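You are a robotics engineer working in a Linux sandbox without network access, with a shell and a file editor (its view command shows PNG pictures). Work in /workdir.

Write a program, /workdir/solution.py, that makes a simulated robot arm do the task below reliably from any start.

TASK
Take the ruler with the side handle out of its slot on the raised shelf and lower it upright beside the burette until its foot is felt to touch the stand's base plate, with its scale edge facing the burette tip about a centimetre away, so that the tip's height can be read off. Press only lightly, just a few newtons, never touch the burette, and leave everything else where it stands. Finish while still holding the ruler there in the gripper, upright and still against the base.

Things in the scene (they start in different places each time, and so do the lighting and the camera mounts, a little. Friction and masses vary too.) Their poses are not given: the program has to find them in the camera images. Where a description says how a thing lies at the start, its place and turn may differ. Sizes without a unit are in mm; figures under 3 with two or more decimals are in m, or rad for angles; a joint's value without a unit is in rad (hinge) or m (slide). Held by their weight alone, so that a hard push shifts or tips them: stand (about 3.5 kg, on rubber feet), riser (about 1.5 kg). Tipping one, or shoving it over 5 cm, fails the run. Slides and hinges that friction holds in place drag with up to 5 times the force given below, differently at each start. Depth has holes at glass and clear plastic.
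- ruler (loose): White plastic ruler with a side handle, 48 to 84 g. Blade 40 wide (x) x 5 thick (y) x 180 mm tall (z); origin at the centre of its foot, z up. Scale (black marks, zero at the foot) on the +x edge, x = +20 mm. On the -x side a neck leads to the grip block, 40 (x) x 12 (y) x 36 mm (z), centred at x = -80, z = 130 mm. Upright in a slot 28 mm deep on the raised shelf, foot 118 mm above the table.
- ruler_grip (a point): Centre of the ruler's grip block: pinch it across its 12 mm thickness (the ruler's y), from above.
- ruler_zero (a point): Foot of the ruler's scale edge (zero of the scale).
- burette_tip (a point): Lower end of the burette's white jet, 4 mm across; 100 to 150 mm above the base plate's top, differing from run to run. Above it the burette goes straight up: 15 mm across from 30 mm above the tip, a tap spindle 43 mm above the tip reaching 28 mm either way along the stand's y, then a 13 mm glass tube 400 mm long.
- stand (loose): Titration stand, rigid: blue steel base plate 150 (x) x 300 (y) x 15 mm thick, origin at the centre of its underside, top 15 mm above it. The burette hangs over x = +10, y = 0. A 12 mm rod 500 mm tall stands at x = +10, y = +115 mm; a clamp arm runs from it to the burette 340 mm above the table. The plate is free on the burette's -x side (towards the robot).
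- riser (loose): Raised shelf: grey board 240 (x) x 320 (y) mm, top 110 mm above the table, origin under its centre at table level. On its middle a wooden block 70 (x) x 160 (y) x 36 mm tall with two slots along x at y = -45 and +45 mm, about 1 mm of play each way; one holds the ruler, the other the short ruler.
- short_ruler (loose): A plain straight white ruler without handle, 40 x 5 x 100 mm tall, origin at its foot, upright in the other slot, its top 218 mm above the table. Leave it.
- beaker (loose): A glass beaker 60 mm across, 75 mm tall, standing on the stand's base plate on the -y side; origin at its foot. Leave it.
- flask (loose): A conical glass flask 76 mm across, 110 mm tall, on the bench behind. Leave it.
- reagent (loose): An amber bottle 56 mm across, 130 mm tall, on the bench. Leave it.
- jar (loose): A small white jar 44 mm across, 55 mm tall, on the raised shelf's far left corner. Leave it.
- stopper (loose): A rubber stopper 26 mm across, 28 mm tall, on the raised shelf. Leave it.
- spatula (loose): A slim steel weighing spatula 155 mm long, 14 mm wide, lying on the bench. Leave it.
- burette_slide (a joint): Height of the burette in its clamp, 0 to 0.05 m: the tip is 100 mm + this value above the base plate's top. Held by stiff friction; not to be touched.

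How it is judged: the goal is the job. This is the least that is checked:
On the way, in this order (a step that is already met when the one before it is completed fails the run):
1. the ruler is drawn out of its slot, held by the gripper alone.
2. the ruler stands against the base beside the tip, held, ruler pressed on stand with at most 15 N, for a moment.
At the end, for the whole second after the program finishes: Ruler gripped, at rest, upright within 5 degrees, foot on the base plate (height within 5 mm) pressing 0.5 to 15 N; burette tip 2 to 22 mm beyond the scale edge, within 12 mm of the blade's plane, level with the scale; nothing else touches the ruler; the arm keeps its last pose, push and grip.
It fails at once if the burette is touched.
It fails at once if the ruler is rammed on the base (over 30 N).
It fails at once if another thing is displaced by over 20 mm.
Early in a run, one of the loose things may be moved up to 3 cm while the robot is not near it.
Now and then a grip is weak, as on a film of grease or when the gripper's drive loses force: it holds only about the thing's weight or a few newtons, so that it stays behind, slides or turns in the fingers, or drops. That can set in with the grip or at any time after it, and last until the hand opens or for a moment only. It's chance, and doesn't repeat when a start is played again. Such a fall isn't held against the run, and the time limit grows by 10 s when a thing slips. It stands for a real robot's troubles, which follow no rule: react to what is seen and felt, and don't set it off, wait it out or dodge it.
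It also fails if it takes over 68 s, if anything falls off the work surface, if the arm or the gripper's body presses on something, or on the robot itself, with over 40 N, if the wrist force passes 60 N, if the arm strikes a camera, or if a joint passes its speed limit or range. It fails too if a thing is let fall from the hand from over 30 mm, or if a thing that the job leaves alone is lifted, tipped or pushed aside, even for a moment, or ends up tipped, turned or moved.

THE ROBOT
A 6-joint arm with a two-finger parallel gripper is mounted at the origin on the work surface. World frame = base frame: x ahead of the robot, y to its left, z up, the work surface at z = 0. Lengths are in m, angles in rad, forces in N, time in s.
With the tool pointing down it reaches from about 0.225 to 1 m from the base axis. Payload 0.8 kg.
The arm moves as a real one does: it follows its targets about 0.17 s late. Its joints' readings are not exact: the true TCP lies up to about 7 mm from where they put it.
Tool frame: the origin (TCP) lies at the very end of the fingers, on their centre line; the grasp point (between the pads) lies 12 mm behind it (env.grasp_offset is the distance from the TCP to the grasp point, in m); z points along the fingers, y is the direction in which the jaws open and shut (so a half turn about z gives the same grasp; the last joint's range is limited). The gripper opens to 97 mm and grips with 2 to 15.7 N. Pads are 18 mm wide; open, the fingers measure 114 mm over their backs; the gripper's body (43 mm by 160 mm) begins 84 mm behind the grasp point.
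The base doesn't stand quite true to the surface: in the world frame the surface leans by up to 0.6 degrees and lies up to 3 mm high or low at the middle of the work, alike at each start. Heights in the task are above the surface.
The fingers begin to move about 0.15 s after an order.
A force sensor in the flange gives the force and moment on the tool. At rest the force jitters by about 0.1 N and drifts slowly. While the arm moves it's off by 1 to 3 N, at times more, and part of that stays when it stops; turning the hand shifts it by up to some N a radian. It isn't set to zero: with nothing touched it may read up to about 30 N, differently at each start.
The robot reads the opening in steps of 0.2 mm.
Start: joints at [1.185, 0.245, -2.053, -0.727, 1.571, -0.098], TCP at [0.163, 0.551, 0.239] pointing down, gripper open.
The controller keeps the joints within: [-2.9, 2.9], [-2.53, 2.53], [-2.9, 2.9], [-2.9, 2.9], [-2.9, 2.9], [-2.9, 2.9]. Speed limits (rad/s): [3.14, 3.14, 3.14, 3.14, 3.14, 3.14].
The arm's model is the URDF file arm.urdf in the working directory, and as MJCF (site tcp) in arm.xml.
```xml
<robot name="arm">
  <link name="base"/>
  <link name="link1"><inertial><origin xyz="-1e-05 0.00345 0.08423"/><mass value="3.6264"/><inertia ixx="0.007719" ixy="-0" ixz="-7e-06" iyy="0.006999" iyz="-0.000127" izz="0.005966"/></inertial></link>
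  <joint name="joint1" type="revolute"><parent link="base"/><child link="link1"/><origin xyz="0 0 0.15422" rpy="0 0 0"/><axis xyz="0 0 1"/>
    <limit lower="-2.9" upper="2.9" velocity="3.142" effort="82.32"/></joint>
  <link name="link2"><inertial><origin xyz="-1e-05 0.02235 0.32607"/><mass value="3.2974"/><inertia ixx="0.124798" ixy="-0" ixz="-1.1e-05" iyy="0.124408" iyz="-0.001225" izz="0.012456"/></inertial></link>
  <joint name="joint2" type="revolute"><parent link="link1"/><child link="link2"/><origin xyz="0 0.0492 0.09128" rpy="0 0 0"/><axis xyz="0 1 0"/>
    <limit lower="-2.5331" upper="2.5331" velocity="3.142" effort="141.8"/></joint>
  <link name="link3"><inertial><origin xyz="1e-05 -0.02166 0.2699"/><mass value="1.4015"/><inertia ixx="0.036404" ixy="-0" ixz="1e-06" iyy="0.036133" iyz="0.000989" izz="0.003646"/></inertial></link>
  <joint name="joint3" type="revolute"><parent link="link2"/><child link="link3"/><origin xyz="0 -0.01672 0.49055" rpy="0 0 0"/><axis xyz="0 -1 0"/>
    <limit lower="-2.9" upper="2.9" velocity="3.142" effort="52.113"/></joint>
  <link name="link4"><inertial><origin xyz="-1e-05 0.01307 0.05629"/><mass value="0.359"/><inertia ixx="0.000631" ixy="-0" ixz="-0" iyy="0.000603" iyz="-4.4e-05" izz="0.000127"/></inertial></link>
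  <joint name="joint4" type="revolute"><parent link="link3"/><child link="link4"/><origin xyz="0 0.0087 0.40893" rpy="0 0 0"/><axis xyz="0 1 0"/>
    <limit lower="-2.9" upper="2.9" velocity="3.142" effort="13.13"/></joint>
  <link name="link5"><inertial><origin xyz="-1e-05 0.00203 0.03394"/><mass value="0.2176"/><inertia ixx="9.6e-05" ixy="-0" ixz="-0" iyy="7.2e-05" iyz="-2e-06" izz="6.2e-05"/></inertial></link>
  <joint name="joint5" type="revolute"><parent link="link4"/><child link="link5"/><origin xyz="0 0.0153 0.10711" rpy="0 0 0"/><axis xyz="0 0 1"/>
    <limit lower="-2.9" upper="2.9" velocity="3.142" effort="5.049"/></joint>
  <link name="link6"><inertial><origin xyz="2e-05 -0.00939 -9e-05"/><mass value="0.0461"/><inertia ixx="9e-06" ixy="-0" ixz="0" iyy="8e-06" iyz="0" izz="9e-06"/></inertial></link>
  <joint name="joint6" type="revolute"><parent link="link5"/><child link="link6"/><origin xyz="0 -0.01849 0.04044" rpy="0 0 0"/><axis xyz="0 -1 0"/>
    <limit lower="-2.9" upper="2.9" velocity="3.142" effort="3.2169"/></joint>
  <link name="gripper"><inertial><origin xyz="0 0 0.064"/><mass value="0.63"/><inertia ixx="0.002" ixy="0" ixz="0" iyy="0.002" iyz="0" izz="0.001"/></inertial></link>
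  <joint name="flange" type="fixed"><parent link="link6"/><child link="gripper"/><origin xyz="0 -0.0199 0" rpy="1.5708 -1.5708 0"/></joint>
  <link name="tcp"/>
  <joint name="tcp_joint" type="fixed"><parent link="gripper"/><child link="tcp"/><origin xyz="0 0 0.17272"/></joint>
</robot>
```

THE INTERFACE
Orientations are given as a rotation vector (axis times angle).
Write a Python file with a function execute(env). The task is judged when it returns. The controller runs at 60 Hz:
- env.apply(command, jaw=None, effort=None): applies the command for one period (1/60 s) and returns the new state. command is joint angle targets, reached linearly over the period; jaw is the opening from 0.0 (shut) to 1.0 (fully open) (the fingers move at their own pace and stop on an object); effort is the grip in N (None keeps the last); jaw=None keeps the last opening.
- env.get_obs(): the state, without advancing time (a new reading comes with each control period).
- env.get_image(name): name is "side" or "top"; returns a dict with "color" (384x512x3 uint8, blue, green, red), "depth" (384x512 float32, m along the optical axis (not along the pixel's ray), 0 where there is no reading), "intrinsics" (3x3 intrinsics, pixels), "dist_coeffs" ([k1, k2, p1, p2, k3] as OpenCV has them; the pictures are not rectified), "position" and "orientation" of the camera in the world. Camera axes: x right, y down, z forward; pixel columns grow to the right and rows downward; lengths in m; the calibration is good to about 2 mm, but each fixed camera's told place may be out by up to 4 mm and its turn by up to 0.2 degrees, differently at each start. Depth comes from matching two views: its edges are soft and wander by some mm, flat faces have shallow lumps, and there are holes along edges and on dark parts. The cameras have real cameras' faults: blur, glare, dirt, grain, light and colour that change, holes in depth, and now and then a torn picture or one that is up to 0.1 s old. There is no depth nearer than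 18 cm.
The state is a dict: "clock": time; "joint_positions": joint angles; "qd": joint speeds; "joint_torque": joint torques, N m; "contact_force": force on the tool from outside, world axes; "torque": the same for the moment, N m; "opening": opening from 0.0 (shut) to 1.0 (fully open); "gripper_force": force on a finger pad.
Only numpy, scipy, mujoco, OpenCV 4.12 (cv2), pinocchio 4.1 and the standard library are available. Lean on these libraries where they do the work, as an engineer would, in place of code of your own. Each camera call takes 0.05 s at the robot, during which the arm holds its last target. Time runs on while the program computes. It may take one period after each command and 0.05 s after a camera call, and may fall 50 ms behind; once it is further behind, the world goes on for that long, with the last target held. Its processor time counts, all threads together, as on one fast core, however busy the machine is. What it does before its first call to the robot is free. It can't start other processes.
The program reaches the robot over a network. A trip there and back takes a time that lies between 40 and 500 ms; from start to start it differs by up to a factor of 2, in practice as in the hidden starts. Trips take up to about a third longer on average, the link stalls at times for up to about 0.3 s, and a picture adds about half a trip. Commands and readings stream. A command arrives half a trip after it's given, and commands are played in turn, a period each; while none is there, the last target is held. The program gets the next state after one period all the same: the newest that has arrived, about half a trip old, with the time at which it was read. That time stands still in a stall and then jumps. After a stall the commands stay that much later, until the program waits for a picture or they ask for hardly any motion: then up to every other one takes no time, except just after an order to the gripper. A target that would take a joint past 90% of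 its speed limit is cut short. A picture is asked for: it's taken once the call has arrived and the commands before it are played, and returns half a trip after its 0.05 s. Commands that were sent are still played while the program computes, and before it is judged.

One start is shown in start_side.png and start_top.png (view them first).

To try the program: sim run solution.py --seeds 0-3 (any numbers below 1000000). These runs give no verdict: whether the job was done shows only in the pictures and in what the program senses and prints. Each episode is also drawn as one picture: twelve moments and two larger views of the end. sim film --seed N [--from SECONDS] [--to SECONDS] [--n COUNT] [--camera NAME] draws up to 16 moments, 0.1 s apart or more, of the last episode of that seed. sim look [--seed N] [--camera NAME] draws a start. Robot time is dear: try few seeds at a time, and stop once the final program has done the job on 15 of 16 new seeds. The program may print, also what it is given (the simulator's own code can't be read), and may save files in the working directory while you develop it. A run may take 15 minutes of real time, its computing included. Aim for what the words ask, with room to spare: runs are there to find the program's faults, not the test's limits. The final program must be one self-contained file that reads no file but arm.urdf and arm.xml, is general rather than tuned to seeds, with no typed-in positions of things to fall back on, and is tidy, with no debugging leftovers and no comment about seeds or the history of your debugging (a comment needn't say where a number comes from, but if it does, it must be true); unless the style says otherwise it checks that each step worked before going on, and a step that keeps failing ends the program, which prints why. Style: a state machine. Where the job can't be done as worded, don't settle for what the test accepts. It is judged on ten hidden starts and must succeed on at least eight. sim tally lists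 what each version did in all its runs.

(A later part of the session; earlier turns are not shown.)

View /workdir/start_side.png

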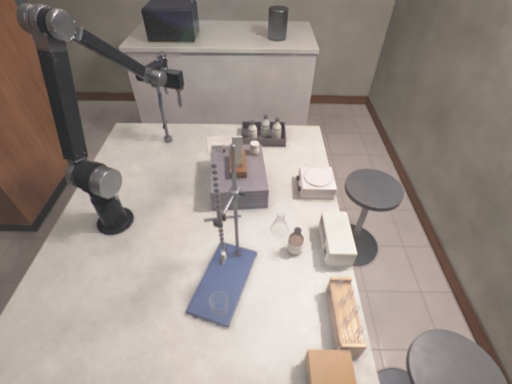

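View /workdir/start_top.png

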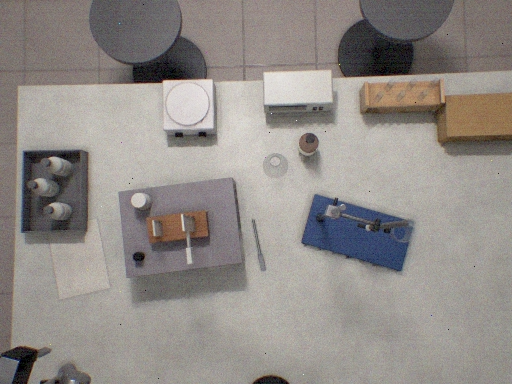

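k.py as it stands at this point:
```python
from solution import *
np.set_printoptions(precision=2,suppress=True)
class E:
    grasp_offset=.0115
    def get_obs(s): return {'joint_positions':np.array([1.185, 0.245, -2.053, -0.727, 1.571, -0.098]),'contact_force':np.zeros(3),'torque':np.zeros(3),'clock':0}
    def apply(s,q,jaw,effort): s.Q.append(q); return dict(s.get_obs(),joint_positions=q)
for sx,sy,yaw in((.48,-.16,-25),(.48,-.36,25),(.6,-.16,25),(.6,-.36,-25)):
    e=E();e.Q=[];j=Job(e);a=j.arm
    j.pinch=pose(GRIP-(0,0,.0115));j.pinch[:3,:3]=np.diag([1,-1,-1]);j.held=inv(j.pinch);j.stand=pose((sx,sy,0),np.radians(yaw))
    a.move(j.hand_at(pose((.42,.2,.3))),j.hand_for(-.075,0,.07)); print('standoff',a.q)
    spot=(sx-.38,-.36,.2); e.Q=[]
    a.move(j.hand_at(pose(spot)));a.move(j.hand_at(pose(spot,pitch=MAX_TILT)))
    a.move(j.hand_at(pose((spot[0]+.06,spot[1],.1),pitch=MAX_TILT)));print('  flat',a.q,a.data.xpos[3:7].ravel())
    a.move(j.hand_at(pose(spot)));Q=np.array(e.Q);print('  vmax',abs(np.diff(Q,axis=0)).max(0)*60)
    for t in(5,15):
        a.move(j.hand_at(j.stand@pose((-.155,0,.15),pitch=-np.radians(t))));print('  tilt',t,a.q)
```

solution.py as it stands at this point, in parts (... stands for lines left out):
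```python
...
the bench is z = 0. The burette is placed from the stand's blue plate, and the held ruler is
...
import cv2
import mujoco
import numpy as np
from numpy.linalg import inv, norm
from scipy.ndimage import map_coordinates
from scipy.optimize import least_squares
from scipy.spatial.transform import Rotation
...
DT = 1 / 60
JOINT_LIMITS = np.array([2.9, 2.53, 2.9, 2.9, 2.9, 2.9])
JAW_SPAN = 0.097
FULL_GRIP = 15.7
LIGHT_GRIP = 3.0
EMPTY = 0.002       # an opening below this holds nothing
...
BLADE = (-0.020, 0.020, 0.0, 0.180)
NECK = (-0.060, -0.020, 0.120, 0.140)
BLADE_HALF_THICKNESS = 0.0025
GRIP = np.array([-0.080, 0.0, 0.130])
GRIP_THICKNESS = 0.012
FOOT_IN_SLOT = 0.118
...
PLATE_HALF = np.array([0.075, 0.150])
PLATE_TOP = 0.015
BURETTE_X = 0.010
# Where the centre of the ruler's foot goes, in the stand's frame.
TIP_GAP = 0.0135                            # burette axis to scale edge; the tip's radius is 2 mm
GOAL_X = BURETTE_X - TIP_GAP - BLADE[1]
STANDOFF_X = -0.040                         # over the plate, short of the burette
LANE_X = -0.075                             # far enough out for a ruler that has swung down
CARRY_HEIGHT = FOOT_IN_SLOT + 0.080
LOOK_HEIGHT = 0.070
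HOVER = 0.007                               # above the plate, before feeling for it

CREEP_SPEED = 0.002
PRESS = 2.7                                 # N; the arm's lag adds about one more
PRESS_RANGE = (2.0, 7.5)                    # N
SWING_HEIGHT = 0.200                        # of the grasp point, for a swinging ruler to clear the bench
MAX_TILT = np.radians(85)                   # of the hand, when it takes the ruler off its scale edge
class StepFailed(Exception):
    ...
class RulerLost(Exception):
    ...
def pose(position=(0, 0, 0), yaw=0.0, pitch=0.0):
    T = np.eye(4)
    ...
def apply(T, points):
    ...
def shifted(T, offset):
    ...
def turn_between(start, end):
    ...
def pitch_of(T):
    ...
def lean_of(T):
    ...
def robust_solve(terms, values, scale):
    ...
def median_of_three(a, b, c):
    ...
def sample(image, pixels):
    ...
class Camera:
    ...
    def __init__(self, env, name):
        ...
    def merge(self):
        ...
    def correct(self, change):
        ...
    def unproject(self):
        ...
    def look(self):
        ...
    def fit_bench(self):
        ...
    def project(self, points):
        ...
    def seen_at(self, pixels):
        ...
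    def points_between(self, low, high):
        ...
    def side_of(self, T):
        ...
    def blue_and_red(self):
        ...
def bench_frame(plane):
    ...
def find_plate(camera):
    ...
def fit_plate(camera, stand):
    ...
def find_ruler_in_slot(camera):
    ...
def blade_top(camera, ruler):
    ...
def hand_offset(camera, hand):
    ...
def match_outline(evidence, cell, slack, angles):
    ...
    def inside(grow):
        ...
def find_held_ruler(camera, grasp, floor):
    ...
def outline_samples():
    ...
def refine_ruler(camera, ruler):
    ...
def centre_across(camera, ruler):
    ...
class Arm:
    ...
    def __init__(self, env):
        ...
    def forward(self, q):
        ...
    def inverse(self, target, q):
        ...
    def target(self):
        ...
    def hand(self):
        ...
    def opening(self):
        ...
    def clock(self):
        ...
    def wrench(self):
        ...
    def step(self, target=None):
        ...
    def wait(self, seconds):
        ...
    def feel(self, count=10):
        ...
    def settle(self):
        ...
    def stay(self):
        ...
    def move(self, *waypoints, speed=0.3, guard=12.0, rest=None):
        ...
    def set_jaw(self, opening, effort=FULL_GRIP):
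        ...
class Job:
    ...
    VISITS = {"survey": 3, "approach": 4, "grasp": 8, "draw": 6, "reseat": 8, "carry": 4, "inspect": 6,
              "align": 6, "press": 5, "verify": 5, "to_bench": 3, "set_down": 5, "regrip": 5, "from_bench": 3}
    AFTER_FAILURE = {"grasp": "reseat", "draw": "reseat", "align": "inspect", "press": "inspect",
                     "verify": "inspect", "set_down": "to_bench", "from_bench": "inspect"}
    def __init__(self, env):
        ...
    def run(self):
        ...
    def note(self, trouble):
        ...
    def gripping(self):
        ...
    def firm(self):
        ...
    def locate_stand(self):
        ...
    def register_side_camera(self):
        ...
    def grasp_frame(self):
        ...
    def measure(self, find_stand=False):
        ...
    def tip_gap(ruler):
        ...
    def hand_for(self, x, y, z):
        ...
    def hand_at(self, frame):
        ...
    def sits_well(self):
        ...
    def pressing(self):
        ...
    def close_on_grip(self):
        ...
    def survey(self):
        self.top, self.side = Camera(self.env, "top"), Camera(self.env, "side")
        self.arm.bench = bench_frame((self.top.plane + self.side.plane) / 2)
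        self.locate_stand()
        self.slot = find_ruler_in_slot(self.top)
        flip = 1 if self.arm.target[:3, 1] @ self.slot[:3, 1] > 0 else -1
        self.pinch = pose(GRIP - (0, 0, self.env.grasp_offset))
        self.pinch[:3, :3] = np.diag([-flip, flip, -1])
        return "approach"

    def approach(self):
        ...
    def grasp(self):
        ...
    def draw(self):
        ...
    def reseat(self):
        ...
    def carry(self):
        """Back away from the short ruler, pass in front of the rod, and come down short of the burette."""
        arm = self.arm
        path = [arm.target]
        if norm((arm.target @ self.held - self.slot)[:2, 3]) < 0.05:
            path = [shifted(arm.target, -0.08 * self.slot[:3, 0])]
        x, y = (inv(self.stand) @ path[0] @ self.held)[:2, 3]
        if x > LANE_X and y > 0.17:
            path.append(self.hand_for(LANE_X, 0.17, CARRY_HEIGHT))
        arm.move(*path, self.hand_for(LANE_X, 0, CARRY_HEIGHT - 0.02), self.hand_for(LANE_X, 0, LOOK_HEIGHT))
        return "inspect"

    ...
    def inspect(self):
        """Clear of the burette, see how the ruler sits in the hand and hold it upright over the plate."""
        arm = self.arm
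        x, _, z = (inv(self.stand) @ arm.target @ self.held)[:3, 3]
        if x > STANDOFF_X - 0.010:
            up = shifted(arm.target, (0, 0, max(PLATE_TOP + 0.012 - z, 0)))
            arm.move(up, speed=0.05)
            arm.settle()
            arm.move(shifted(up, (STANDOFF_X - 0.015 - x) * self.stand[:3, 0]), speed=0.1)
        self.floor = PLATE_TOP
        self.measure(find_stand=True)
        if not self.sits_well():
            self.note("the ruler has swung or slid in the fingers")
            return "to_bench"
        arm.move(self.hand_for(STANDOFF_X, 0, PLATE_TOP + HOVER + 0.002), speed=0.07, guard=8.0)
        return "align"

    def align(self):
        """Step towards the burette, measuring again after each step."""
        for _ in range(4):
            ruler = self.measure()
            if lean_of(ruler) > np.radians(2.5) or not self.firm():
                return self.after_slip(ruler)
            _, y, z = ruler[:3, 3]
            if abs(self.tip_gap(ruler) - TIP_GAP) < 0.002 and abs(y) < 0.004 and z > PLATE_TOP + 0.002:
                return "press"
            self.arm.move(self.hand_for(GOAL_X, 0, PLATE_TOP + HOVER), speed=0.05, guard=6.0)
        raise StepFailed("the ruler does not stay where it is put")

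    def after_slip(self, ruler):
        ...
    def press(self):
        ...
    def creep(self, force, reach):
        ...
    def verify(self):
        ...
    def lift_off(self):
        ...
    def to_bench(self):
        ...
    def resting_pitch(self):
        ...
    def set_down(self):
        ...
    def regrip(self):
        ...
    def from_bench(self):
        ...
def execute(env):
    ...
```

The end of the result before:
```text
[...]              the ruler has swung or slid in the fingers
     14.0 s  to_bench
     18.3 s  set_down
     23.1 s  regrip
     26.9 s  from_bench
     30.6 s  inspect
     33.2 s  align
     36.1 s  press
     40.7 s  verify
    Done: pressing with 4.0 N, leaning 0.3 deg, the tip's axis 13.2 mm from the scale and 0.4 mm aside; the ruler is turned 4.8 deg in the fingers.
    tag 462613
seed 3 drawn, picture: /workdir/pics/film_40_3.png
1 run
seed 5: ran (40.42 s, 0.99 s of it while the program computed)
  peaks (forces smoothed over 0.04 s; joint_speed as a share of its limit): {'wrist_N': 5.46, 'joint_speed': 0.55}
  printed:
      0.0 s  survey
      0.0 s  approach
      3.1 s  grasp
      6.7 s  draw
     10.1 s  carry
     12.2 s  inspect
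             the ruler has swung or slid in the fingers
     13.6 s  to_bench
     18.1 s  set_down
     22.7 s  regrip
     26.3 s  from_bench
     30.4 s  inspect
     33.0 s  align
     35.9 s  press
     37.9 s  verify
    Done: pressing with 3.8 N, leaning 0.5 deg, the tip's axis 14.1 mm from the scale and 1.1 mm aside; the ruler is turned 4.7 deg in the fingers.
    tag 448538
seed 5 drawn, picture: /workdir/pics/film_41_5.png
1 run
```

```bash
cd /workdir; sed -i 's/^HOVER = 0.007 /HOVER = 0.009 /; s/z > PLATE_TOP + 0.002:/z > PLATE_TOP + 0.006:/; s/PLATE_TOP + HOVER + 0.002)/PLATE_TOP + HOVER)/' solution.py; grep -n HOVER solution.py; sim run solution.py --seeds 200-207 > o1.txt; grep -vE "drawn|printed|s  (survey|approach|grasp|draw|carry|inspect|align|press|verify)$" o1.txt
```

```text
44:HOVER = 0.009                               # above the plate, before feeling for it
795:        arm.move(self.hand_for(STANDOFF_X, 0, PLATE_TOP + HOVER), speed=0.07, guard=8.0)
807:            self.arm.move(self.hand_for(GOAL_X, 0, PLATE_TOP + HOVER), speed=0.05, guard=6.0)
866:        self.arm.move(shifted(self.arm.target, (0, 0, HOVER + 0.002)), speed=0.03)
seed 200: ran (26.07 s, 0.48 s of it while the program computed)
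  peaks (forces smoothed over 0.04 s; joint_speed as a share of its limit): {'wrist_N': 5.01, 'joint_speed': 0.36}
    Done: pressing with 3.4 N, leaning 0.8 deg, the tip's axis 12.7 mm from the scale and 0.2 mm aside; the ruler is turned 0.4 deg in the fingers.
seed 201: ran (26.6 s, 0.45 s of it while the program computed)
  peaks (forces smoothed over 0.04 s; joint_speed as a share of its limit): {'wrist_N': 4.56, 'joint_speed': 0.34}
    Done: pressing with 3.8 N, leaning 0.3 deg, the tip's axis 13.3 mm from the scale and 1.8 mm aside; the ruler is turned -0.9 deg in the fingers.
seed 202: ran (26.23 s, 0.45 s of it while the program computed)
  peaks (forces smoothed over 0.04 s; joint_speed as a share of its limit): {'wrist_N': 5.03, 'joint_speed': 0.45}
    Done: pressing with 3.6 N, leaning 0.1 deg, the tip's axis 12.7 mm from the scale and 0.1 mm aside; the ruler is turned -0.7 deg in the fingers.
seed 203: ran (28.17 s, 0.53 s of it while the program computed)
  peaks (forces smoothed over 0.04 s; joint_speed as a share of its limit): {'wrist_N': 4.98, 'joint_speed': 0.37}
    Done: pressing with 4.2 N, leaning 0.6 deg, the tip's axis 13.3 mm from the scale and 0.4 mm aside; the ruler is turned -0.2 deg in the fingers.
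seed 204: ran (26.12 s, 0.53 s of it while the program computed)
  peaks (forces smoothed over 0.04 s; joint_speed as a share of its limit): {'wrist_N': 5.0, 'joint_speed': 0.35}
    Done: pressing with 3.1 N, leaning 0.6 deg, the tip's axis 12.2 mm from the scale and 2.0 mm aside; the ruler is turned -0.5 deg in the fingers.
seed 205: ran (27.51 s, 0.55 s of it while the program computed)
  peaks (forces smoothed over 0.04 s; joint_speed as a share of its limit): {'wrist_N': 4.46, 'joint_speed': 0.36}
    Done: pressing with 3.3 N, leaning 0.1 deg, the tip's axis 13.9 mm from the scale and 1.8 mm aside; the ruler is turned 0.2 deg in the fingers.
seed 206: ran (26.62 s, 0.51 s of it while the program computed)
  peaks (forces smoothed over 0.04 s; joint_speed as a share of its limit): {'wrist_N': 4.31, 'joint_speed': 0.38}
    Done: pressing with 3.7 N, leaning 0.5 deg, the tip's axis 13.4 mm from the scale and 0.4 mm aside; the ruler is turned -0.4 deg in the fingers.
seed 207: ran (26.47 s, 0.52 s of it while the program computed)
  peaks (forces smoothed over 0.04 s; joint_speed as a share of its limit): {'wrist_N': 4.57, 'joint_speed': 0.35}
    Done: pressing with 3.8 N, leaning 0.3 deg, the tip's axis 12.0 mm from the scale and 0.1 mm aside; the ruler is turned -0.5 deg in the fingers.
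8 run
```

```bash
cd /workdir; sim run solution.py --seeds 208-215 > o2.txt; grep -vE "drawn|printed|s  (survey|approach|grasp|draw|carry|inspect|align|press|verify)$" o2.txt; grep -c "s  align" o1.txt o2.txt; sim tally; python3 -c "
import cv2,glob,numpy as np
r=[]
for s in range(200,216):
    im=cv2.imread(glob.glob('pics/film_*_%d.png'%s)[0]); r.append(cv2.resize(im[675+140:675+380,100:520],None,fx=1.2,fy=1.2,interpolation=cv2.INTER_CUBIC))
cv2.imwrite('pics/r1.png',np.vstack([np.hstack(r[i:i+4]) for i in range(0,16,4)]))"; wc -l solution.py
```

View /workdir/pics/r1.png

```text
seed 208: ran (26.63 s, 0.57 s of it while the program computed)
  peaks (forces smoothed over 0.04 s; joint_speed as a share of its limit): {'wrist_N': 5.11, 'joint_speed': 0.41}
    Done: pressing with 3.1 N, leaning 0.7 deg, the tip's axis 13.6 mm from the scale and 0.1 mm aside; the ruler is turned -0.1 deg in the fingers.
seed 209: ran (25.35 s, 0.47 s of it while the program computed)
  peaks (forces smoothed over 0.04 s; joint_speed as a share of its limit): {'wrist_N': 4.56, 'joint_speed': 0.34}
    Done: pressing with 3.5 N, leaning 0.2 deg, the tip's axis 13.3 mm from the scale and 0.3 mm aside; the ruler is turned 0.0 deg in the fingers.
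seed 210: ran (25.65 s, 0.5 s of it while the program computed)
  peaks (forces smoothed over 0.04 s; joint_speed as a share of its limit): {'wrist_N': 4.67, 'joint_speed': 0.33}
    Done: pressing with 3.8 N, leaning 0.4 deg, the tip's axis 13.6 mm from the scale and 0.2 mm aside; the ruler is turned -1.4 deg in the fingers.
seed 211: ran (13.65 s)
  peaks (forces smoothed over 0.04 s; joint_speed as a share of its limit): {'wrist_N': 4.91, 'joint_speed': 0.75}
             a pose is out of the arm's reach
             a pose is out of the arm's reach
             a pose is out of the arm's reach
             a pose is out of the arm's reach
    Giving up at 'carry': a pose is out of the arm's reach
seed 212: ran (26.78 s, 0.51 s of it while the program computed)
  peaks (forces smoothed over 0.04 s; joint_speed as a share of its limit): {'wrist_N': 4.22, 'joint_speed': 0.42}
    Done: pressing with 4.2 N, leaning 0.9 deg, the tip's axis 11.3 mm from the scale and 0.2 mm aside; the ruler is turned -0.1 deg in the fingers.
seed 213: ran (28.66 s, 0.39 s of it while the program computed)
  peaks (forces smoothed over 0.04 s; joint_speed as a share of its limit): {'wrist_N': 4.61, 'joint_speed': 0.33}
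    Done: pressing with 3.5 N, leaning 1.6 deg, the tip's axis 14.3 mm from the scale and 1.0 mm aside; the ruler is turned -1.4 deg in the fingers.
seed 214: ran (29.6 s, 0.7 s of it while the program computed)
  peaks (forces smoothed over 0.04 s; joint_speed as a share of its limit): {'wrist_N': 4.6, 'joint_speed': 0.31}
    Done: pressing with 2.9 N, leaning 0.3 deg, the tip's axis 13.1 mm from the scale and 0.6 mm aside; the ruler is turned -0.6 deg in the fingers.
seed 215: ran (25.66 s, 0.54 s of it while the program computed)
  peaks (forces smoothed over 0.04 s; joint_speed as a share of its limit): {'wrist_N': 4.82, 'joint_speed': 0.36}
    Done: pressing with 3.3 N, leaning 0.1 deg, the tip's axis 13.3 mm from the scale and 0.0 mm aside; the ruler is turned -1.0 deg in the fingers.
8 run
o1.txt:8
o2.txt:7
versions 1-4: 15 runs
version 5, x.py: 2 runs, on seeds 0-1; peak wrist force 7 N, highest fall 0 mm, largest shift of a thing to be left alone 1 mm
version 6, x.py: 1 runs, on seeds 1; peak wrist force 4 N, highest fall 0 mm, largest shift of a thing to be left alone 0 mm
version 7, x.py: 1 runs, on seeds 0; peak wrist force 4 N, highest fall 0 mm, largest shift of a thing to be left alone 1 mm
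version 8, x.py: 1 runs, on seeds 1; peak wrist force 4 N, highest fall 0 mm, largest shift of a thing to be left alone 0 mm
version 9, x.py: 1 runs, on seeds 0; peak wrist force 4 N, highest fall 0 mm, largest shift of a thing to be left alone 1 mm
version 10, x.py: 8 runs, on seeds 10-17; peak wrist force 5 N, highest fall 0 mm, largest shift of a thing to be left alone 3 mm
version 11, solution.py: 8 runs, on seeds 100-107; peak wrist force 9 N, highest fall 0 mm, largest shift of a thing to be left alone 1 mm
version 12, x.py: 1 runs, on seeds 107; peak wrist force 7 N, highest fall 2 mm, largest shift of a thing to be left alone 2 mm
version 13, solution.py: 1 runs, on seeds 107; peak wrist force 5 N, highest fall 0 mm, largest shift of a thing to be left alone 4 mm
version 14, x.py: 1 runs, on seeds 3; peak wrist force 5 N, highest fall 0 mm, largest shift of a thing to be left alone 0 mm
version 15, x.py: 1 runs, on seeds 5; peak wrist force 6 N, highest fall 0 mm, largest shift of a thing to be left alone 0 mm
version 16, solution.py as it stands: 16 runs, on seeds 200-215; peak wrist force 5 N, highest fall 0 mm, largest shift of a thing to be left alone 2 mm
948 solution.py
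```

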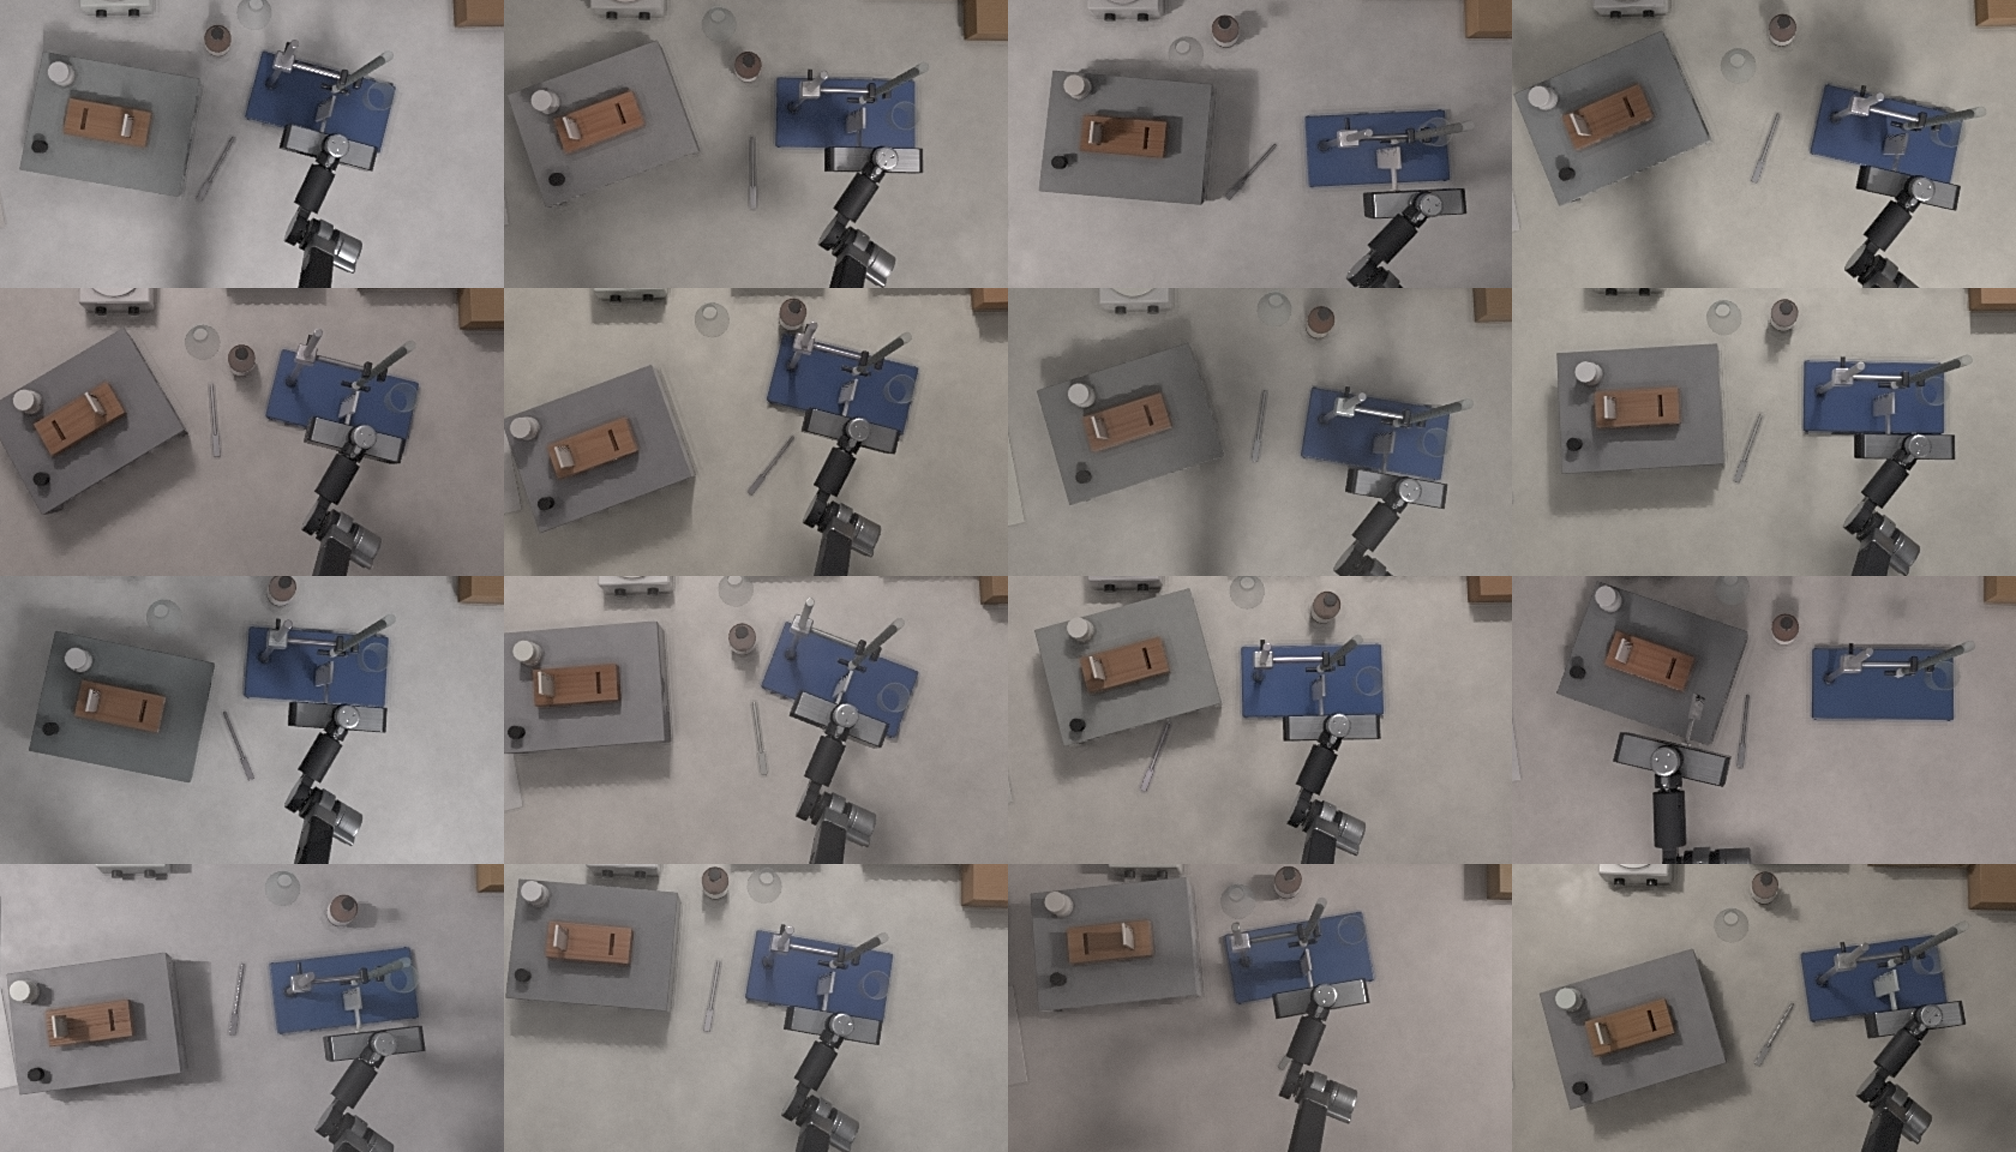

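```bash
cd /workdir; cat > k.py <<'E'
import solution,itertools,collections
from solution import *
class E:
    grasp_offset=.0115
    def __init__(s): s.Q=[];s.t=0
    def get_obs(s): return {'joint_positions':np.array([1.185, 0.245, -2.053, -0.727, 1.571, -0.098]),'contact_force':np.zeros(3),'torque':np.zeros(3),'clock':s.t,'qd':np.zeros(6)}
    def apply(s,q,jaw,effort): s.Q.append(q); s.t+=DT; return dict(s.get_obs(),joint_positions=q)
class C:
    plane=np.zeros(3)
    def __init__(s,*a): pass
solution.Camera=C; rng=np.random.default_rng(0); bad=[];vm=0;qm=np.zeros(6);cl=1
for n in range(70):
    pick=lambda a,b: rng.choice([a,b]) if n%2 else rng.uniform(a,b)
    slot=pose((pick(.47,.61),pick(.10,.37),.118),np.radians(pick(-32,32))); stand=pose((pick(.47,.62),pick(-.38,-.15),0),np.radians(pick(-30,30)))
    e=E();j=Job(e);a=j.arm; solution.find_ruler_in_slot=lambda c:slot; j.locate_stand=lambda:0; j.stand=stand; j.measure=lambda:0
    try:
        j.survey(); j.held=inv(j.pinch); a.move(slot@pose((-.07,0,.06))@j.pinch); a.move(slot@j.pinch); a.move(shifted(a.target,(0,0,.08)))
        k=len(e.Q); j.carry()
        for q in e.Q[k::3]:
            R=inv(stand)@a.forward(q)@j.held; P=apply(R,[(.02,0,0),(-.02,0,0),(-.08,.08,0),(-.08,-.08,0)])[:,:2]
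            cl=min(cl,norm(P-np.c_[np.full(4,.01),P[:,1].clip(-.03,.115)],axis=1).min())
        a.move(j.hand_for(GOAL_X,0,.015)); j.to_bench(); f=j.grasp_frame(); f[2,3]=.1; a.move(j.hand_at(f@pose((.06,0,0),pitch=MAX_TILT))); j.from_bench()
        Q=np.array(e.Q); vm=max(vm,abs(np.diff(Q,axis=0)).max()*60); qm=np.maximum(qm,abs(Q).max(0))
    except StepFailed: bad.append((round(np.degrees(np.arctan2(slot[1,0],slot[0,0]))),a.q.round(2).tolist()))
print(len(bad),bad[:6],'vmax',vm,'qmax',qm.round(2),'clearance to rod/burette axis',cl)
E
python3 k.py; cat > ed.py <<'E'
s=open('solution.py').read()
a='''        flip = 1 if self.arm.target[:3, 1] @ self.slot[:3, 1] > 0 else -1
'''
assert a in s
s=s.replace(a,'''        # Of the two half turns of the hand, take the one that leaves the last joint near mid-range.
        centred = self.arm.forward(np.r_[np.arctan2(self.slot[1, 3], self.slot[0, 3]), self.arm.q[1:5], 0])
        flip = np.sign(centred[:3, 1] @ self.slot[:3, 1])
''')
open('solution.py','w').write(s)
E
python3 ed.py; python3 k.py; sed -n '1,70p' solution.py
```

```text
31 [(-29, [0.16, -0.29, -2.34, -0.48, 1.57, -2.84]), (-32, [0.11, -0.11, -2.21, -0.53, 1.57, -2.85]), (-32, [0.0, -0.09, -2.19, -0.53, 1.57, -2.85]), (-30, [0.12, -0.34, -2.37, -0.46, 1.57, -2.85]), (-32, [0.3, -0.24, -2.31, -0.49, 1.57, -2.86]), (-32, [0.2, -0.22, -2.29, -0.5, 1.57, -2.84])] vmax 2.270410552848854 qmax [1.56 0.76 2.73 1.26 1.57 1.64] clearance to rod/burette axis 0.012742870264142104
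0 [] vmax 2.510732943949911 qmax [1.56 0.76 2.73 1.26 1.57 1.64] clearance to rod/burette axis 0.012742870264142104
"""Stand the handled ruler on the titration stand's plate, a centimetre from the burette tip.

Poses are 4x4 matrices in the bench frame: the top camera's idea of the world, levelled so that
the bench is z = 0. The burette is placed from the stand's blue plate, and the held ruler is
measured against that plate in the same pictures, so camera and arm errors cancel out.
"""
import cv2
import mujoco
import numpy as np
from numpy.linalg import inv, norm
from scipy.ndimage import map_coordinates
from scipy.optimize import least_squares
from scipy.spatial.transform import Rotation

cv2.setNumThreads(1)

DT = 1 / 60
JOINT_LIMITS = np.array([2.9, 2.53, 2.9, 2.9, 2.9, 2.9])
JAW_SPAN = 0.097
FULL_GRIP = 15.7
LIGHT_GRIP = 3.0
EMPTY = 0.002       # an opening below this holds nothing

# The ruler in its own frame; outlines are (x0, x1, z0, z1).
BLADE = (-0.020, 0.020, 0.0, 0.180)
NECK = (-0.060, -0.020, 0.120, 0.140)
BLADE_HALF_THICKNESS = 0.0025
GRIP = np.array([-0.080, 0.0, 0.130])
GRIP_THICKNESS = 0.012
FOOT_IN_SLOT = 0.118

# The stand in its own frame.
PLATE_HALF = np.array([0.075, 0.150])
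PLATE_TOP = 0.015
BURETTE_X = 0.010

# Where the centre of the ruler's foot goes, in the stand's frame.
TIP_GAP = 0.0135                            # burette axis to scale edge; the tip's radius is 2 mm
GOAL_X = BURETTE_X - TIP_GAP - BLADE[1]
STANDOFF_X = -0.040                         # over the plate, short of the burette
LANE_X = -0.075                             # far enough out for a ruler that has swung down
CARRY_HEIGHT = FOOT_IN_SLOT + 0.080
LOOK_HEIGHT = 0.070
HOVER = 0.009                               # above the plate, before feeling for it

CREEP_SPEED = 0.002
PRESS = 2.7                                 # N; the arm's lag adds about one more
PRESS_RANGE = (2.0, 7.5)                    # N
SWING_HEIGHT = 0.200                        # of the grasp point, for a swinging ruler to clear the bench
MAX_TILT = np.radians(85)                   # of the hand, when it takes the ruler off its scale edge


class StepFailed(Exception):
    """A step did not work; the message says why."""


class RulerLost(Exception):
    """The ruler has fallen from the hand."""


# ---------------------------------------------------------------- geometry

def pose(position=(0, 0, 0), yaw=0.0, pitch=0.0):
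    T = np.eye(4)
    T[:3, :3] = Rotation.from_euler("ZY", [yaw, pitch]).as_matrix()
    T[:3, 3] = position
    return T


def apply(T, points):
```

```bash
cd /workdir; cat > k2.py <<'E'
exec(open('k.py').read().split("solution.Camera=C")[0])
solution.Camera=C; rng=np.random.default_rng(1); out=[]
rect=lambda T,sx,sy:((T[0,3]*1e3,T[1,3]*1e3),(sx,sy),np.degrees(np.arctan2(T[1,0],T[0,0])))
while len(out)<150:
    pick=lambda a,b: rng.choice([a,b,rng.uniform(a,b)])
    riser=pose((pick(.47,.61),pick(.15,.33),.118),np.radians(pick(-32,32))); slot=riser@pose((0,rng.choice([-.045,.045]),0)); stand=pose((pick(.47,.62),pick(-.38,-.15),0),np.radians(pick(-30,30)))
    if cv2.rotatedRectangleIntersection(rect(riser,240,320),rect(stand,150,300))[0]: continue
    e=E();j=Job(e);a=j.arm; solution.find_ruler_in_slot=lambda c:slot; j.locate_stand=lambda:0; j.stand=stand
    j.survey(); j.held=inv(j.pinch); a.move(shifted(slot@j.pinch,(0,0,.08)),speed=2); k=len(e.Q); j.carry(); cl=1; q=e.Q[k]
    for i,t in enumerate(e.Q[k:]):
        q=q+(t-q)*DT/.17
        if i%3: continue
        R=inv(stand)@a.forward(q)@j.held; P=apply(R,[(.02,0,0),(-.02,0,0),(-.06,.08,0),(-.06,-.08,0)])[:,:2]
        cl=min(cl,norm(P-np.c_[np.full(4,.01),P[:,1].clip(-.03,.115)],axis=1).min())
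    out.append((round(cl*1e3),((inv(stand)@slot)[:2,3]*1e3).round().tolist(),round(rect(riser,0,0)[2]),round(rect(stand,0,0)[2]),round(abs(np.array(e.Q)[:,2]).max(),2)))
print(*sorted(out)[:8],max(o[4] for o in out),sep='\n')
E
python3 k2.py
```

```text
(2, [226.0, 211.0], 32, 15, np.float64(2.56))
(3, [225.0, 172.0], 32, 30, np.float64(2.49))
(4, [211.0, 215.0], 32, 30, np.float64(2.46))
(9, [270.0, 235.0], 32, 30, np.float64(2.49))
(21, [233.0, 256.0], 32, 30, np.float64(2.49))
(40, [201.0, 274.0], 32, 30, np.float64(2.38))
(56, [341.0, 268.0], -28, 30, np.float64(2.49))
(57, [399.0, 459.0], 32, 30, np.float64(2.45))
2.62
```

```bash
cd /workdir; sed -i 's/if x > LANE_X and y > 0.17:/if x > LANE_X and y > PLATE_HALF[1]:/; s/self.hand_for(LANE_X, 0.17, CARRY_HEIGHT)/self.hand_for(LANE_X, LANE_ENTRY_Y, CARRY_HEIGHT)/; s/^CARRY_HEIGHT = /LANE_ENTRY_Y = 0.230                        # the gripper'"'"'s body is still clear of the rod there\nCARRY_HEIGHT = /' solution.py; python3 k2.py; python3 k.py; F='drawn|printed|s  (survey|approach|grasp|draw|carry|inspect|align|press|verify)$'; sim run solution.py --seeds 211-211 | grep -vE "$F"; sim run solution.py --seeds 300-307 | tee o1.txt | grep -vE "$F"
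```

```text
(3, [225.0, 172.0], 32, 30, np.float64(2.5))
(6, [226.0, 211.0], 32, 15, np.float64(2.56))
(20, [211.0, 215.0], 32, 30, np.float64(2.5))
(32, [270.0, 235.0], 32, 30, np.float64(2.5))
(45, [233.0, 256.0], 32, 30, np.float64(2.5))
(59, [102.0, 591.0], 32, 10, np.float64(2.48))
(59, [159.0, 323.0], -32, 30, np.float64(2.51))
(59, [283.0, 448.0], 14, 23, np.float64(2.46))
2.62
0 [] vmax 2.649124986248341 qmax [1.56 0.76 2.73 1.26 1.57 1.64] clearance to rod/burette axis 0.012743068635324073
seed 211: ran (28.29 s, 0.59 s of it while the program computed)
  peaks (forces smoothed over 0.04 s; joint_speed as a share of its limit): {'wrist_N': 4.69, 'joint_speed': 0.47}
    Done: pressing with 3.5 N, leaning 1.1 deg, the tip's axis 13.4 mm from the scale and 0.2 mm aside; the ruler is turned -1.0 deg in the fingers.
1 run
seed 300: ran (25.93 s, 0.5 s of it while the program computed)
  peaks (forces smoothed over 0.04 s; joint_speed as a share of its limit): {'wrist_N': 5.09, 'joint_speed': 0.42}
    Done: pressing with 3.8 N, leaning 0.3 deg, the tip's axis 13.7 mm from the scale and 0.6 mm aside; the ruler is turned -0.8 deg in the fingers.
seed 301: ran (26.74 s, 0.47 s of it while the program computed)
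  peaks (forces smoothed over 0.04 s; joint_speed as a share of its limit): {'wrist_N': 4.89, 'joint_speed': 0.51}
    Done: pressing with 3.5 N, leaning 0.3 deg, the tip's axis 13.4 mm from the scale and 1.4 mm aside; the ruler is turned -0.8 deg in the fingers.
seed 302: ran (27.29 s, 0.52 s of it while the program computed)
  peaks (forces smoothed over 0.04 s; joint_speed as a share of its limit): {'wrist_N': 4.73, 'joint_speed': 0.37}
    Done: pressing with 4.8 N, leaning 0.7 deg, the tip's axis 13.2 mm from the scale and 0.8 mm aside; the ruler is turned -0.9 deg in the fingers.
seed 303: ran (27.24 s, 0.53 s of it while the program computed)
  peaks (forces smoothed over 0.04 s; joint_speed as a share of its limit): {'wrist_N': 5.04, 'joint_speed': 0.38}
    Done: pressing with 3.8 N, leaning 0.5 deg, the tip's axis 12.3 mm from the scale and 0.2 mm aside; the ruler is turned 0.4 deg in the fingers.
seed 304: ran (26.8 s, 0.53 s of it while the program computed)
  peaks (forces smoothed over 0.04 s; joint_speed as a share of its limit): {'wrist_N': 3.18, 'joint_speed': 0.39}
    Done: pressing with 3.5 N, leaning 0.7 deg, the tip's axis 13.2 mm from the scale and 0.5 mm aside; the ruler is turned -0.0 deg in the fingers.
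seed 305: ran (24.74 s, 0.38 s of it while the program computed)
  peaks (forces smoothed over 0.04 s; joint_speed as a share of its limit): {'wrist_N': 4.58, 'joint_speed': 0.34}
    Done: pressing with 3.6 N, leaning 0.3 deg, the tip's axis 13.0 mm from the scale and 0.9 mm aside; the ruler is turned -0.8 deg in the fingers.
seed 306: ran (28.98 s, 0.74 s of it while the program computed)
  peaks (forces smoothed over 0.04 s; joint_speed as a share of its limit): {'wrist_N': 4.33, 'joint_speed': 0.44}
    Done: pressing with 3.6 N, leaning 0.3 deg, the tip's axis 13.8 mm from the scale and 0.6 mm aside; the ruler is turned -1.0 deg in the fingers.
seed 307: ran (26.79 s, 0.36 s of it while the program computed)
  peaks (forces smoothed over 0.04 s; joint_speed as a share of its limit): {'wrist_N': 5.01, 'joint_speed': 0.57}
    Done: pressing with 3.5 N, leaning 0.5 deg, the tip's axis 13.6 mm from the scale and 0.2 mm aside; the ruler is turned -0.5 deg in the fingers.
8 run
```

```bash
cd /workdir; F='drawn|printed|s  (survey|approach|grasp|draw|carry|inspect|align|press|verify)$'; sim run solution.py --seeds 308-315 | tee o2.txt | grep -vE "$F"; sim tally | tail -2; python3 -c "
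import cv2,glob,numpy as np
r=[]
for s in range(300,316):
    im=cv2.imread(glob.glob('pics/film_*_%d.png'%s)[0]); r.append(cv2.resize(np.hstack([im[675+170:675+330,320:480],im[675+210:675+370,800:960]]),None,fx=1.55,fy=1.55,interpolation=cv2.INTER_CUBIC))
cv2.imwrite('pics/r1.png',np.vstack([np.hstack(r[i:i+4]) for i in range(0,16,4)]))"; grep -niE "seed|debug|open\(" solution.py
```

View /workdir/pics/r1.png

```text
seed 308: ran (26.69 s, 0.57 s of it while the program computed)
  peaks (forces smoothed over 0.04 s; joint_speed as a share of its limit): {'wrist_N': 4.96, 'joint_speed': 0.35}
    Done: pressing with 2.5 N, leaning 0.1 deg, the tip's axis 12.8 mm from the scale and 0.2 mm aside; the ruler is turned -0.5 deg in the fingers.
seed 309: ran (25.21 s, 0.53 s of it while the program computed)
  peaks (forces smoothed over 0.04 s; joint_speed as a share of its limit): {'wrist_N': 4.83, 'joint_speed': 0.37}
    Done: pressing with 4.4 N, leaning 0.3 deg, the tip's axis 13.5 mm from the scale and 1.5 mm aside; the ruler is turned -1.0 deg in the fingers.
seed 310: ran (26.22 s, 0.54 s of it while the program computed)
  peaks (forces smoothed over 0.04 s; joint_speed as a share of its limit): {'wrist_N': 4.7, 'joint_speed': 0.41}
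    Done: pressing with 3.9 N, leaning 0.2 deg, the tip's axis 13.2 mm from the scale and 0.7 mm aside; the ruler is turned -0.7 deg in the fingers.
seed 311: ran (29.23 s, 0.65 s of it while the program computed)
  peaks (forces smoothed over 0.04 s; joint_speed as a share of its limit): {'wrist_N': 4.83, 'joint_speed': 0.43}
    Done: pressing with 3.1 N, leaning 0.2 deg, the tip's axis 13.0 mm from the scale and 0.7 mm aside; the ruler is turned -0.8 deg in the fingers.
seed 312: ran (25.92 s, 0.49 s of it while the program computed)
  peaks (forces smoothed over 0.04 s; joint_speed as a share of its limit): {'wrist_N': 5.06, 'joint_speed': 0.38}
    Done: pressing with 4.3 N, leaning 0.1 deg, the tip's axis 13.4 mm from the scale and 0.2 mm aside; the ruler is turned 0.8 deg in the fingers.
seed 313: ran (26.59 s, 0.53 s of it while the program computed)
  peaks (forces smoothed over 0.04 s; joint_speed as a share of its limit): {'wrist_N': 4.88, 'joint_speed': 0.43}
             the ruler is not to be seen standing in its slot
    Done: pressing with 4.2 N, leaning 0.2 deg, the tip's axis 13.3 mm from the scale and 0.7 mm aside; the ruler is turned -0.4 deg in the fingers.
seed 314: ran (26.77 s, 0.4 s of it while the program computed)
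  peaks (forces smoothed over 0.04 s; joint_speed as a share of its limit): {'wrist_N': 4.66, 'joint_speed': 0.32}
    Done: pressing with 3.1 N, leaning 0.3 deg, the tip's axis 12.6 mm from the scale and 0.4 mm aside; the ruler is turned -0.7 deg in the fingers.
seed 315: ran (27.67 s, 0.58 s of it while the program computed)
  peaks (forces smoothed over 0.04 s; joint_speed as a share of its limit): {'wrist_N': 4.62, 'joint_speed': 0.32}
    Done: pressing with 4.3 N, leaning 0.9 deg, the tip's axis 13.7 mm from the scale and 0.6 mm aside; the ruler is turned -1.0 deg in the fingers.
8 run
version 16, solution.py: 16 runs, on seeds 200-215; peak wrist force 5 N, highest fall 0 mm, largest shift of a thing to be left alone 2 mm
version 17, solution.py as it stands: 17 runs, on seeds 211,300-315; peak wrist force 5 N, highest fall 0 mm, largest shift of a thing to be left alone 2 mm
```

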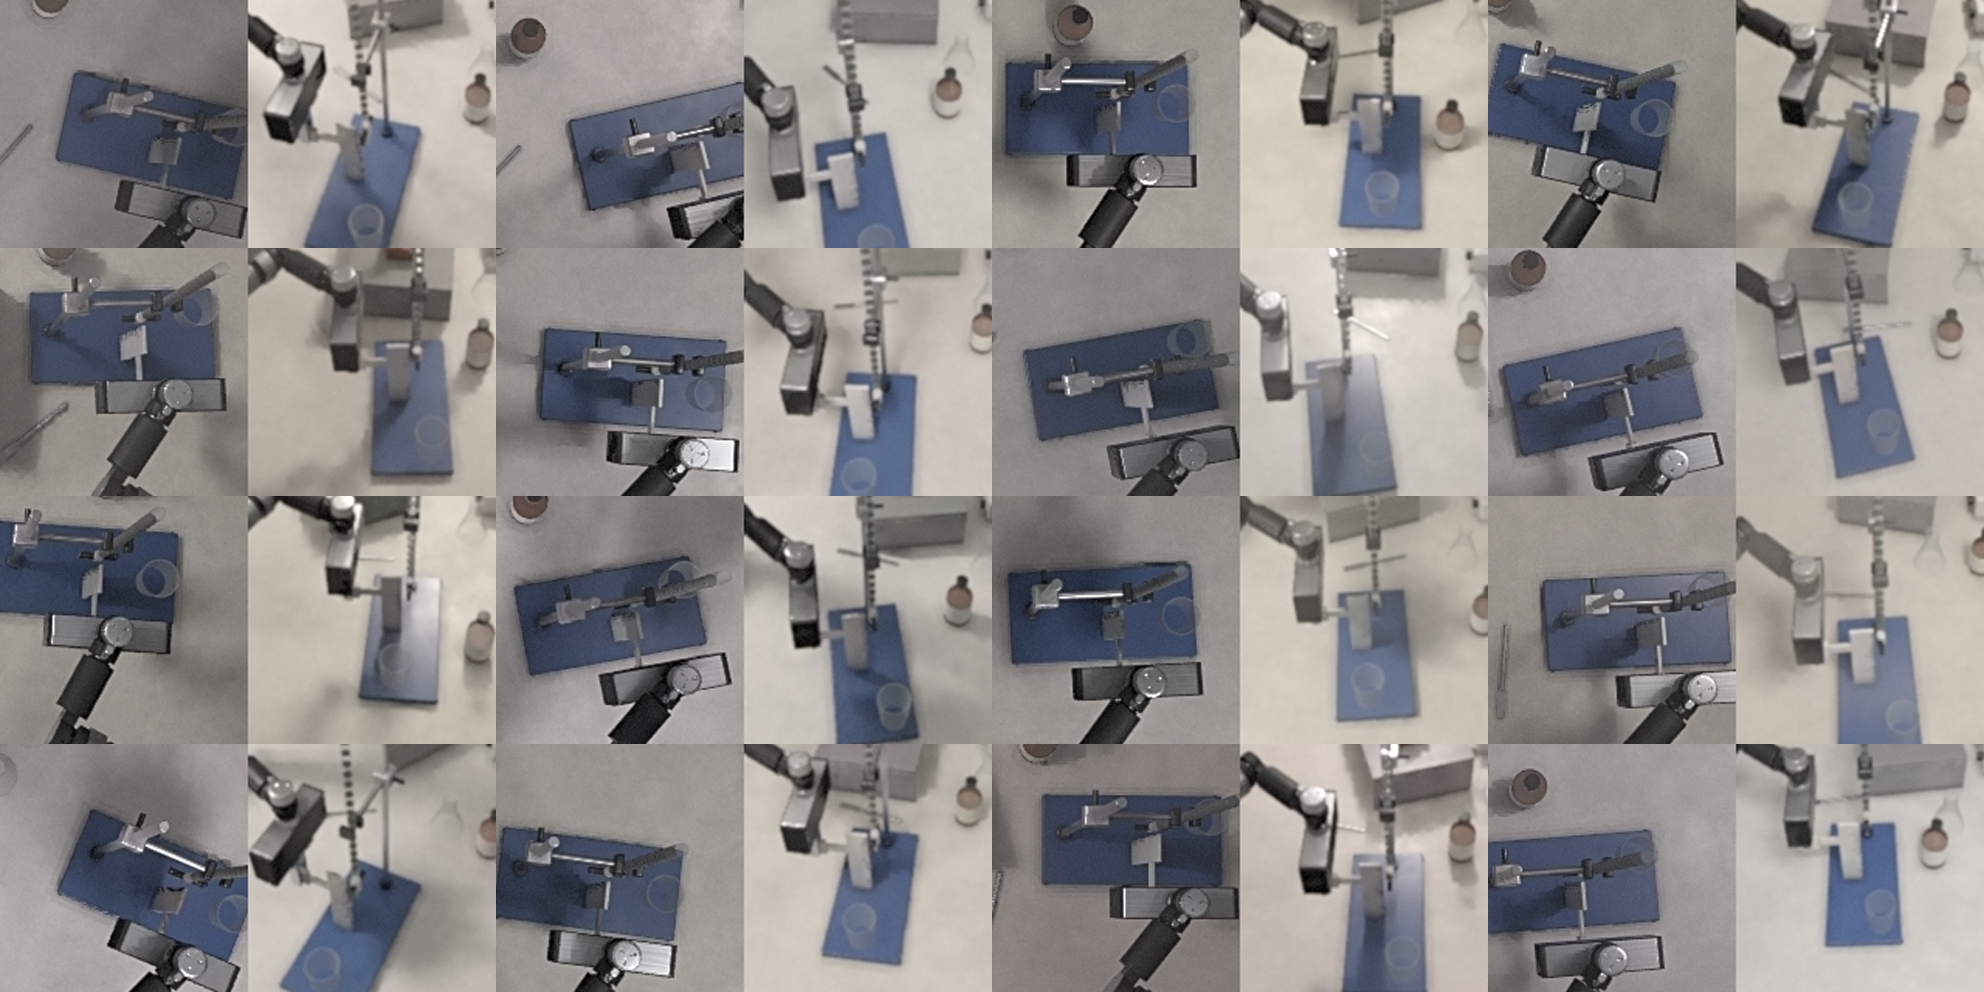

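```bash
cd /workdir; cat > f2.py <<'E'
_st={'n':0,'closed':False,'t':0}
def _fault(s,j,e):
    t=s.log[-1][3]['clock'] if s.log else 0
    if j==0 and not _st['closed']: _st['n']+=1; _st['t']=t
    _st['closed']=j==0
    weak=j==0 and (_st['n']==1 or (_st['n']==2 and t>_st['t']+1.6))
    return j,(2.0 if weak else e)
E
cat solution.py rec.py f2.py > x.py && sim run x.py --seeds 316-316; sim tally | tail -1; rm -rf data a*.py k.py k2.py ed.py f1.py f2.py p_*.py x.py v.py lg.py ld.py rec.py grab.py o*.txt __pycache__; ls
```

```text
seed 316: ran (30.5 s, 0.57 s of it while the program computed)
  peaks (forces smoothed over 0.04 s; joint_speed as a share of its limit): {'wrist_N': 4.43, 'joint_speed': 0.37}
  printed:
      0.0 s  survey
      0.0 s  approach
      2.9 s  grasp
             the grip is weak
      6.7 s  reseat
      7.3 s  grasp
             the grip is weak
      8.9 s  reseat
      9.6 s  grasp
     11.1 s  draw
     14.6 s  carry
     17.4 s  inspect
     20.2 s  align
     23.4 s  press
     27.8 s  verify
    Done: pressing with 3.9 N, leaning 0.7 deg, the tip's axis 13.0 mm from the scale and 0.5 mm aside; the ruler is turned -0.9 deg in the fingers.
    tag 449200
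seed 316 drawn, picture: /workdir/pics/film_75_316.png
1 run
version 18, x.py: 1 runs, on seeds 316; peak wrist force 4 N, highest fall 0 mm, largest shift of a thing to be left alone 0 mm
arm.urdf
arm.xml
pics
solution.py
start_side.png
start_top.png
```

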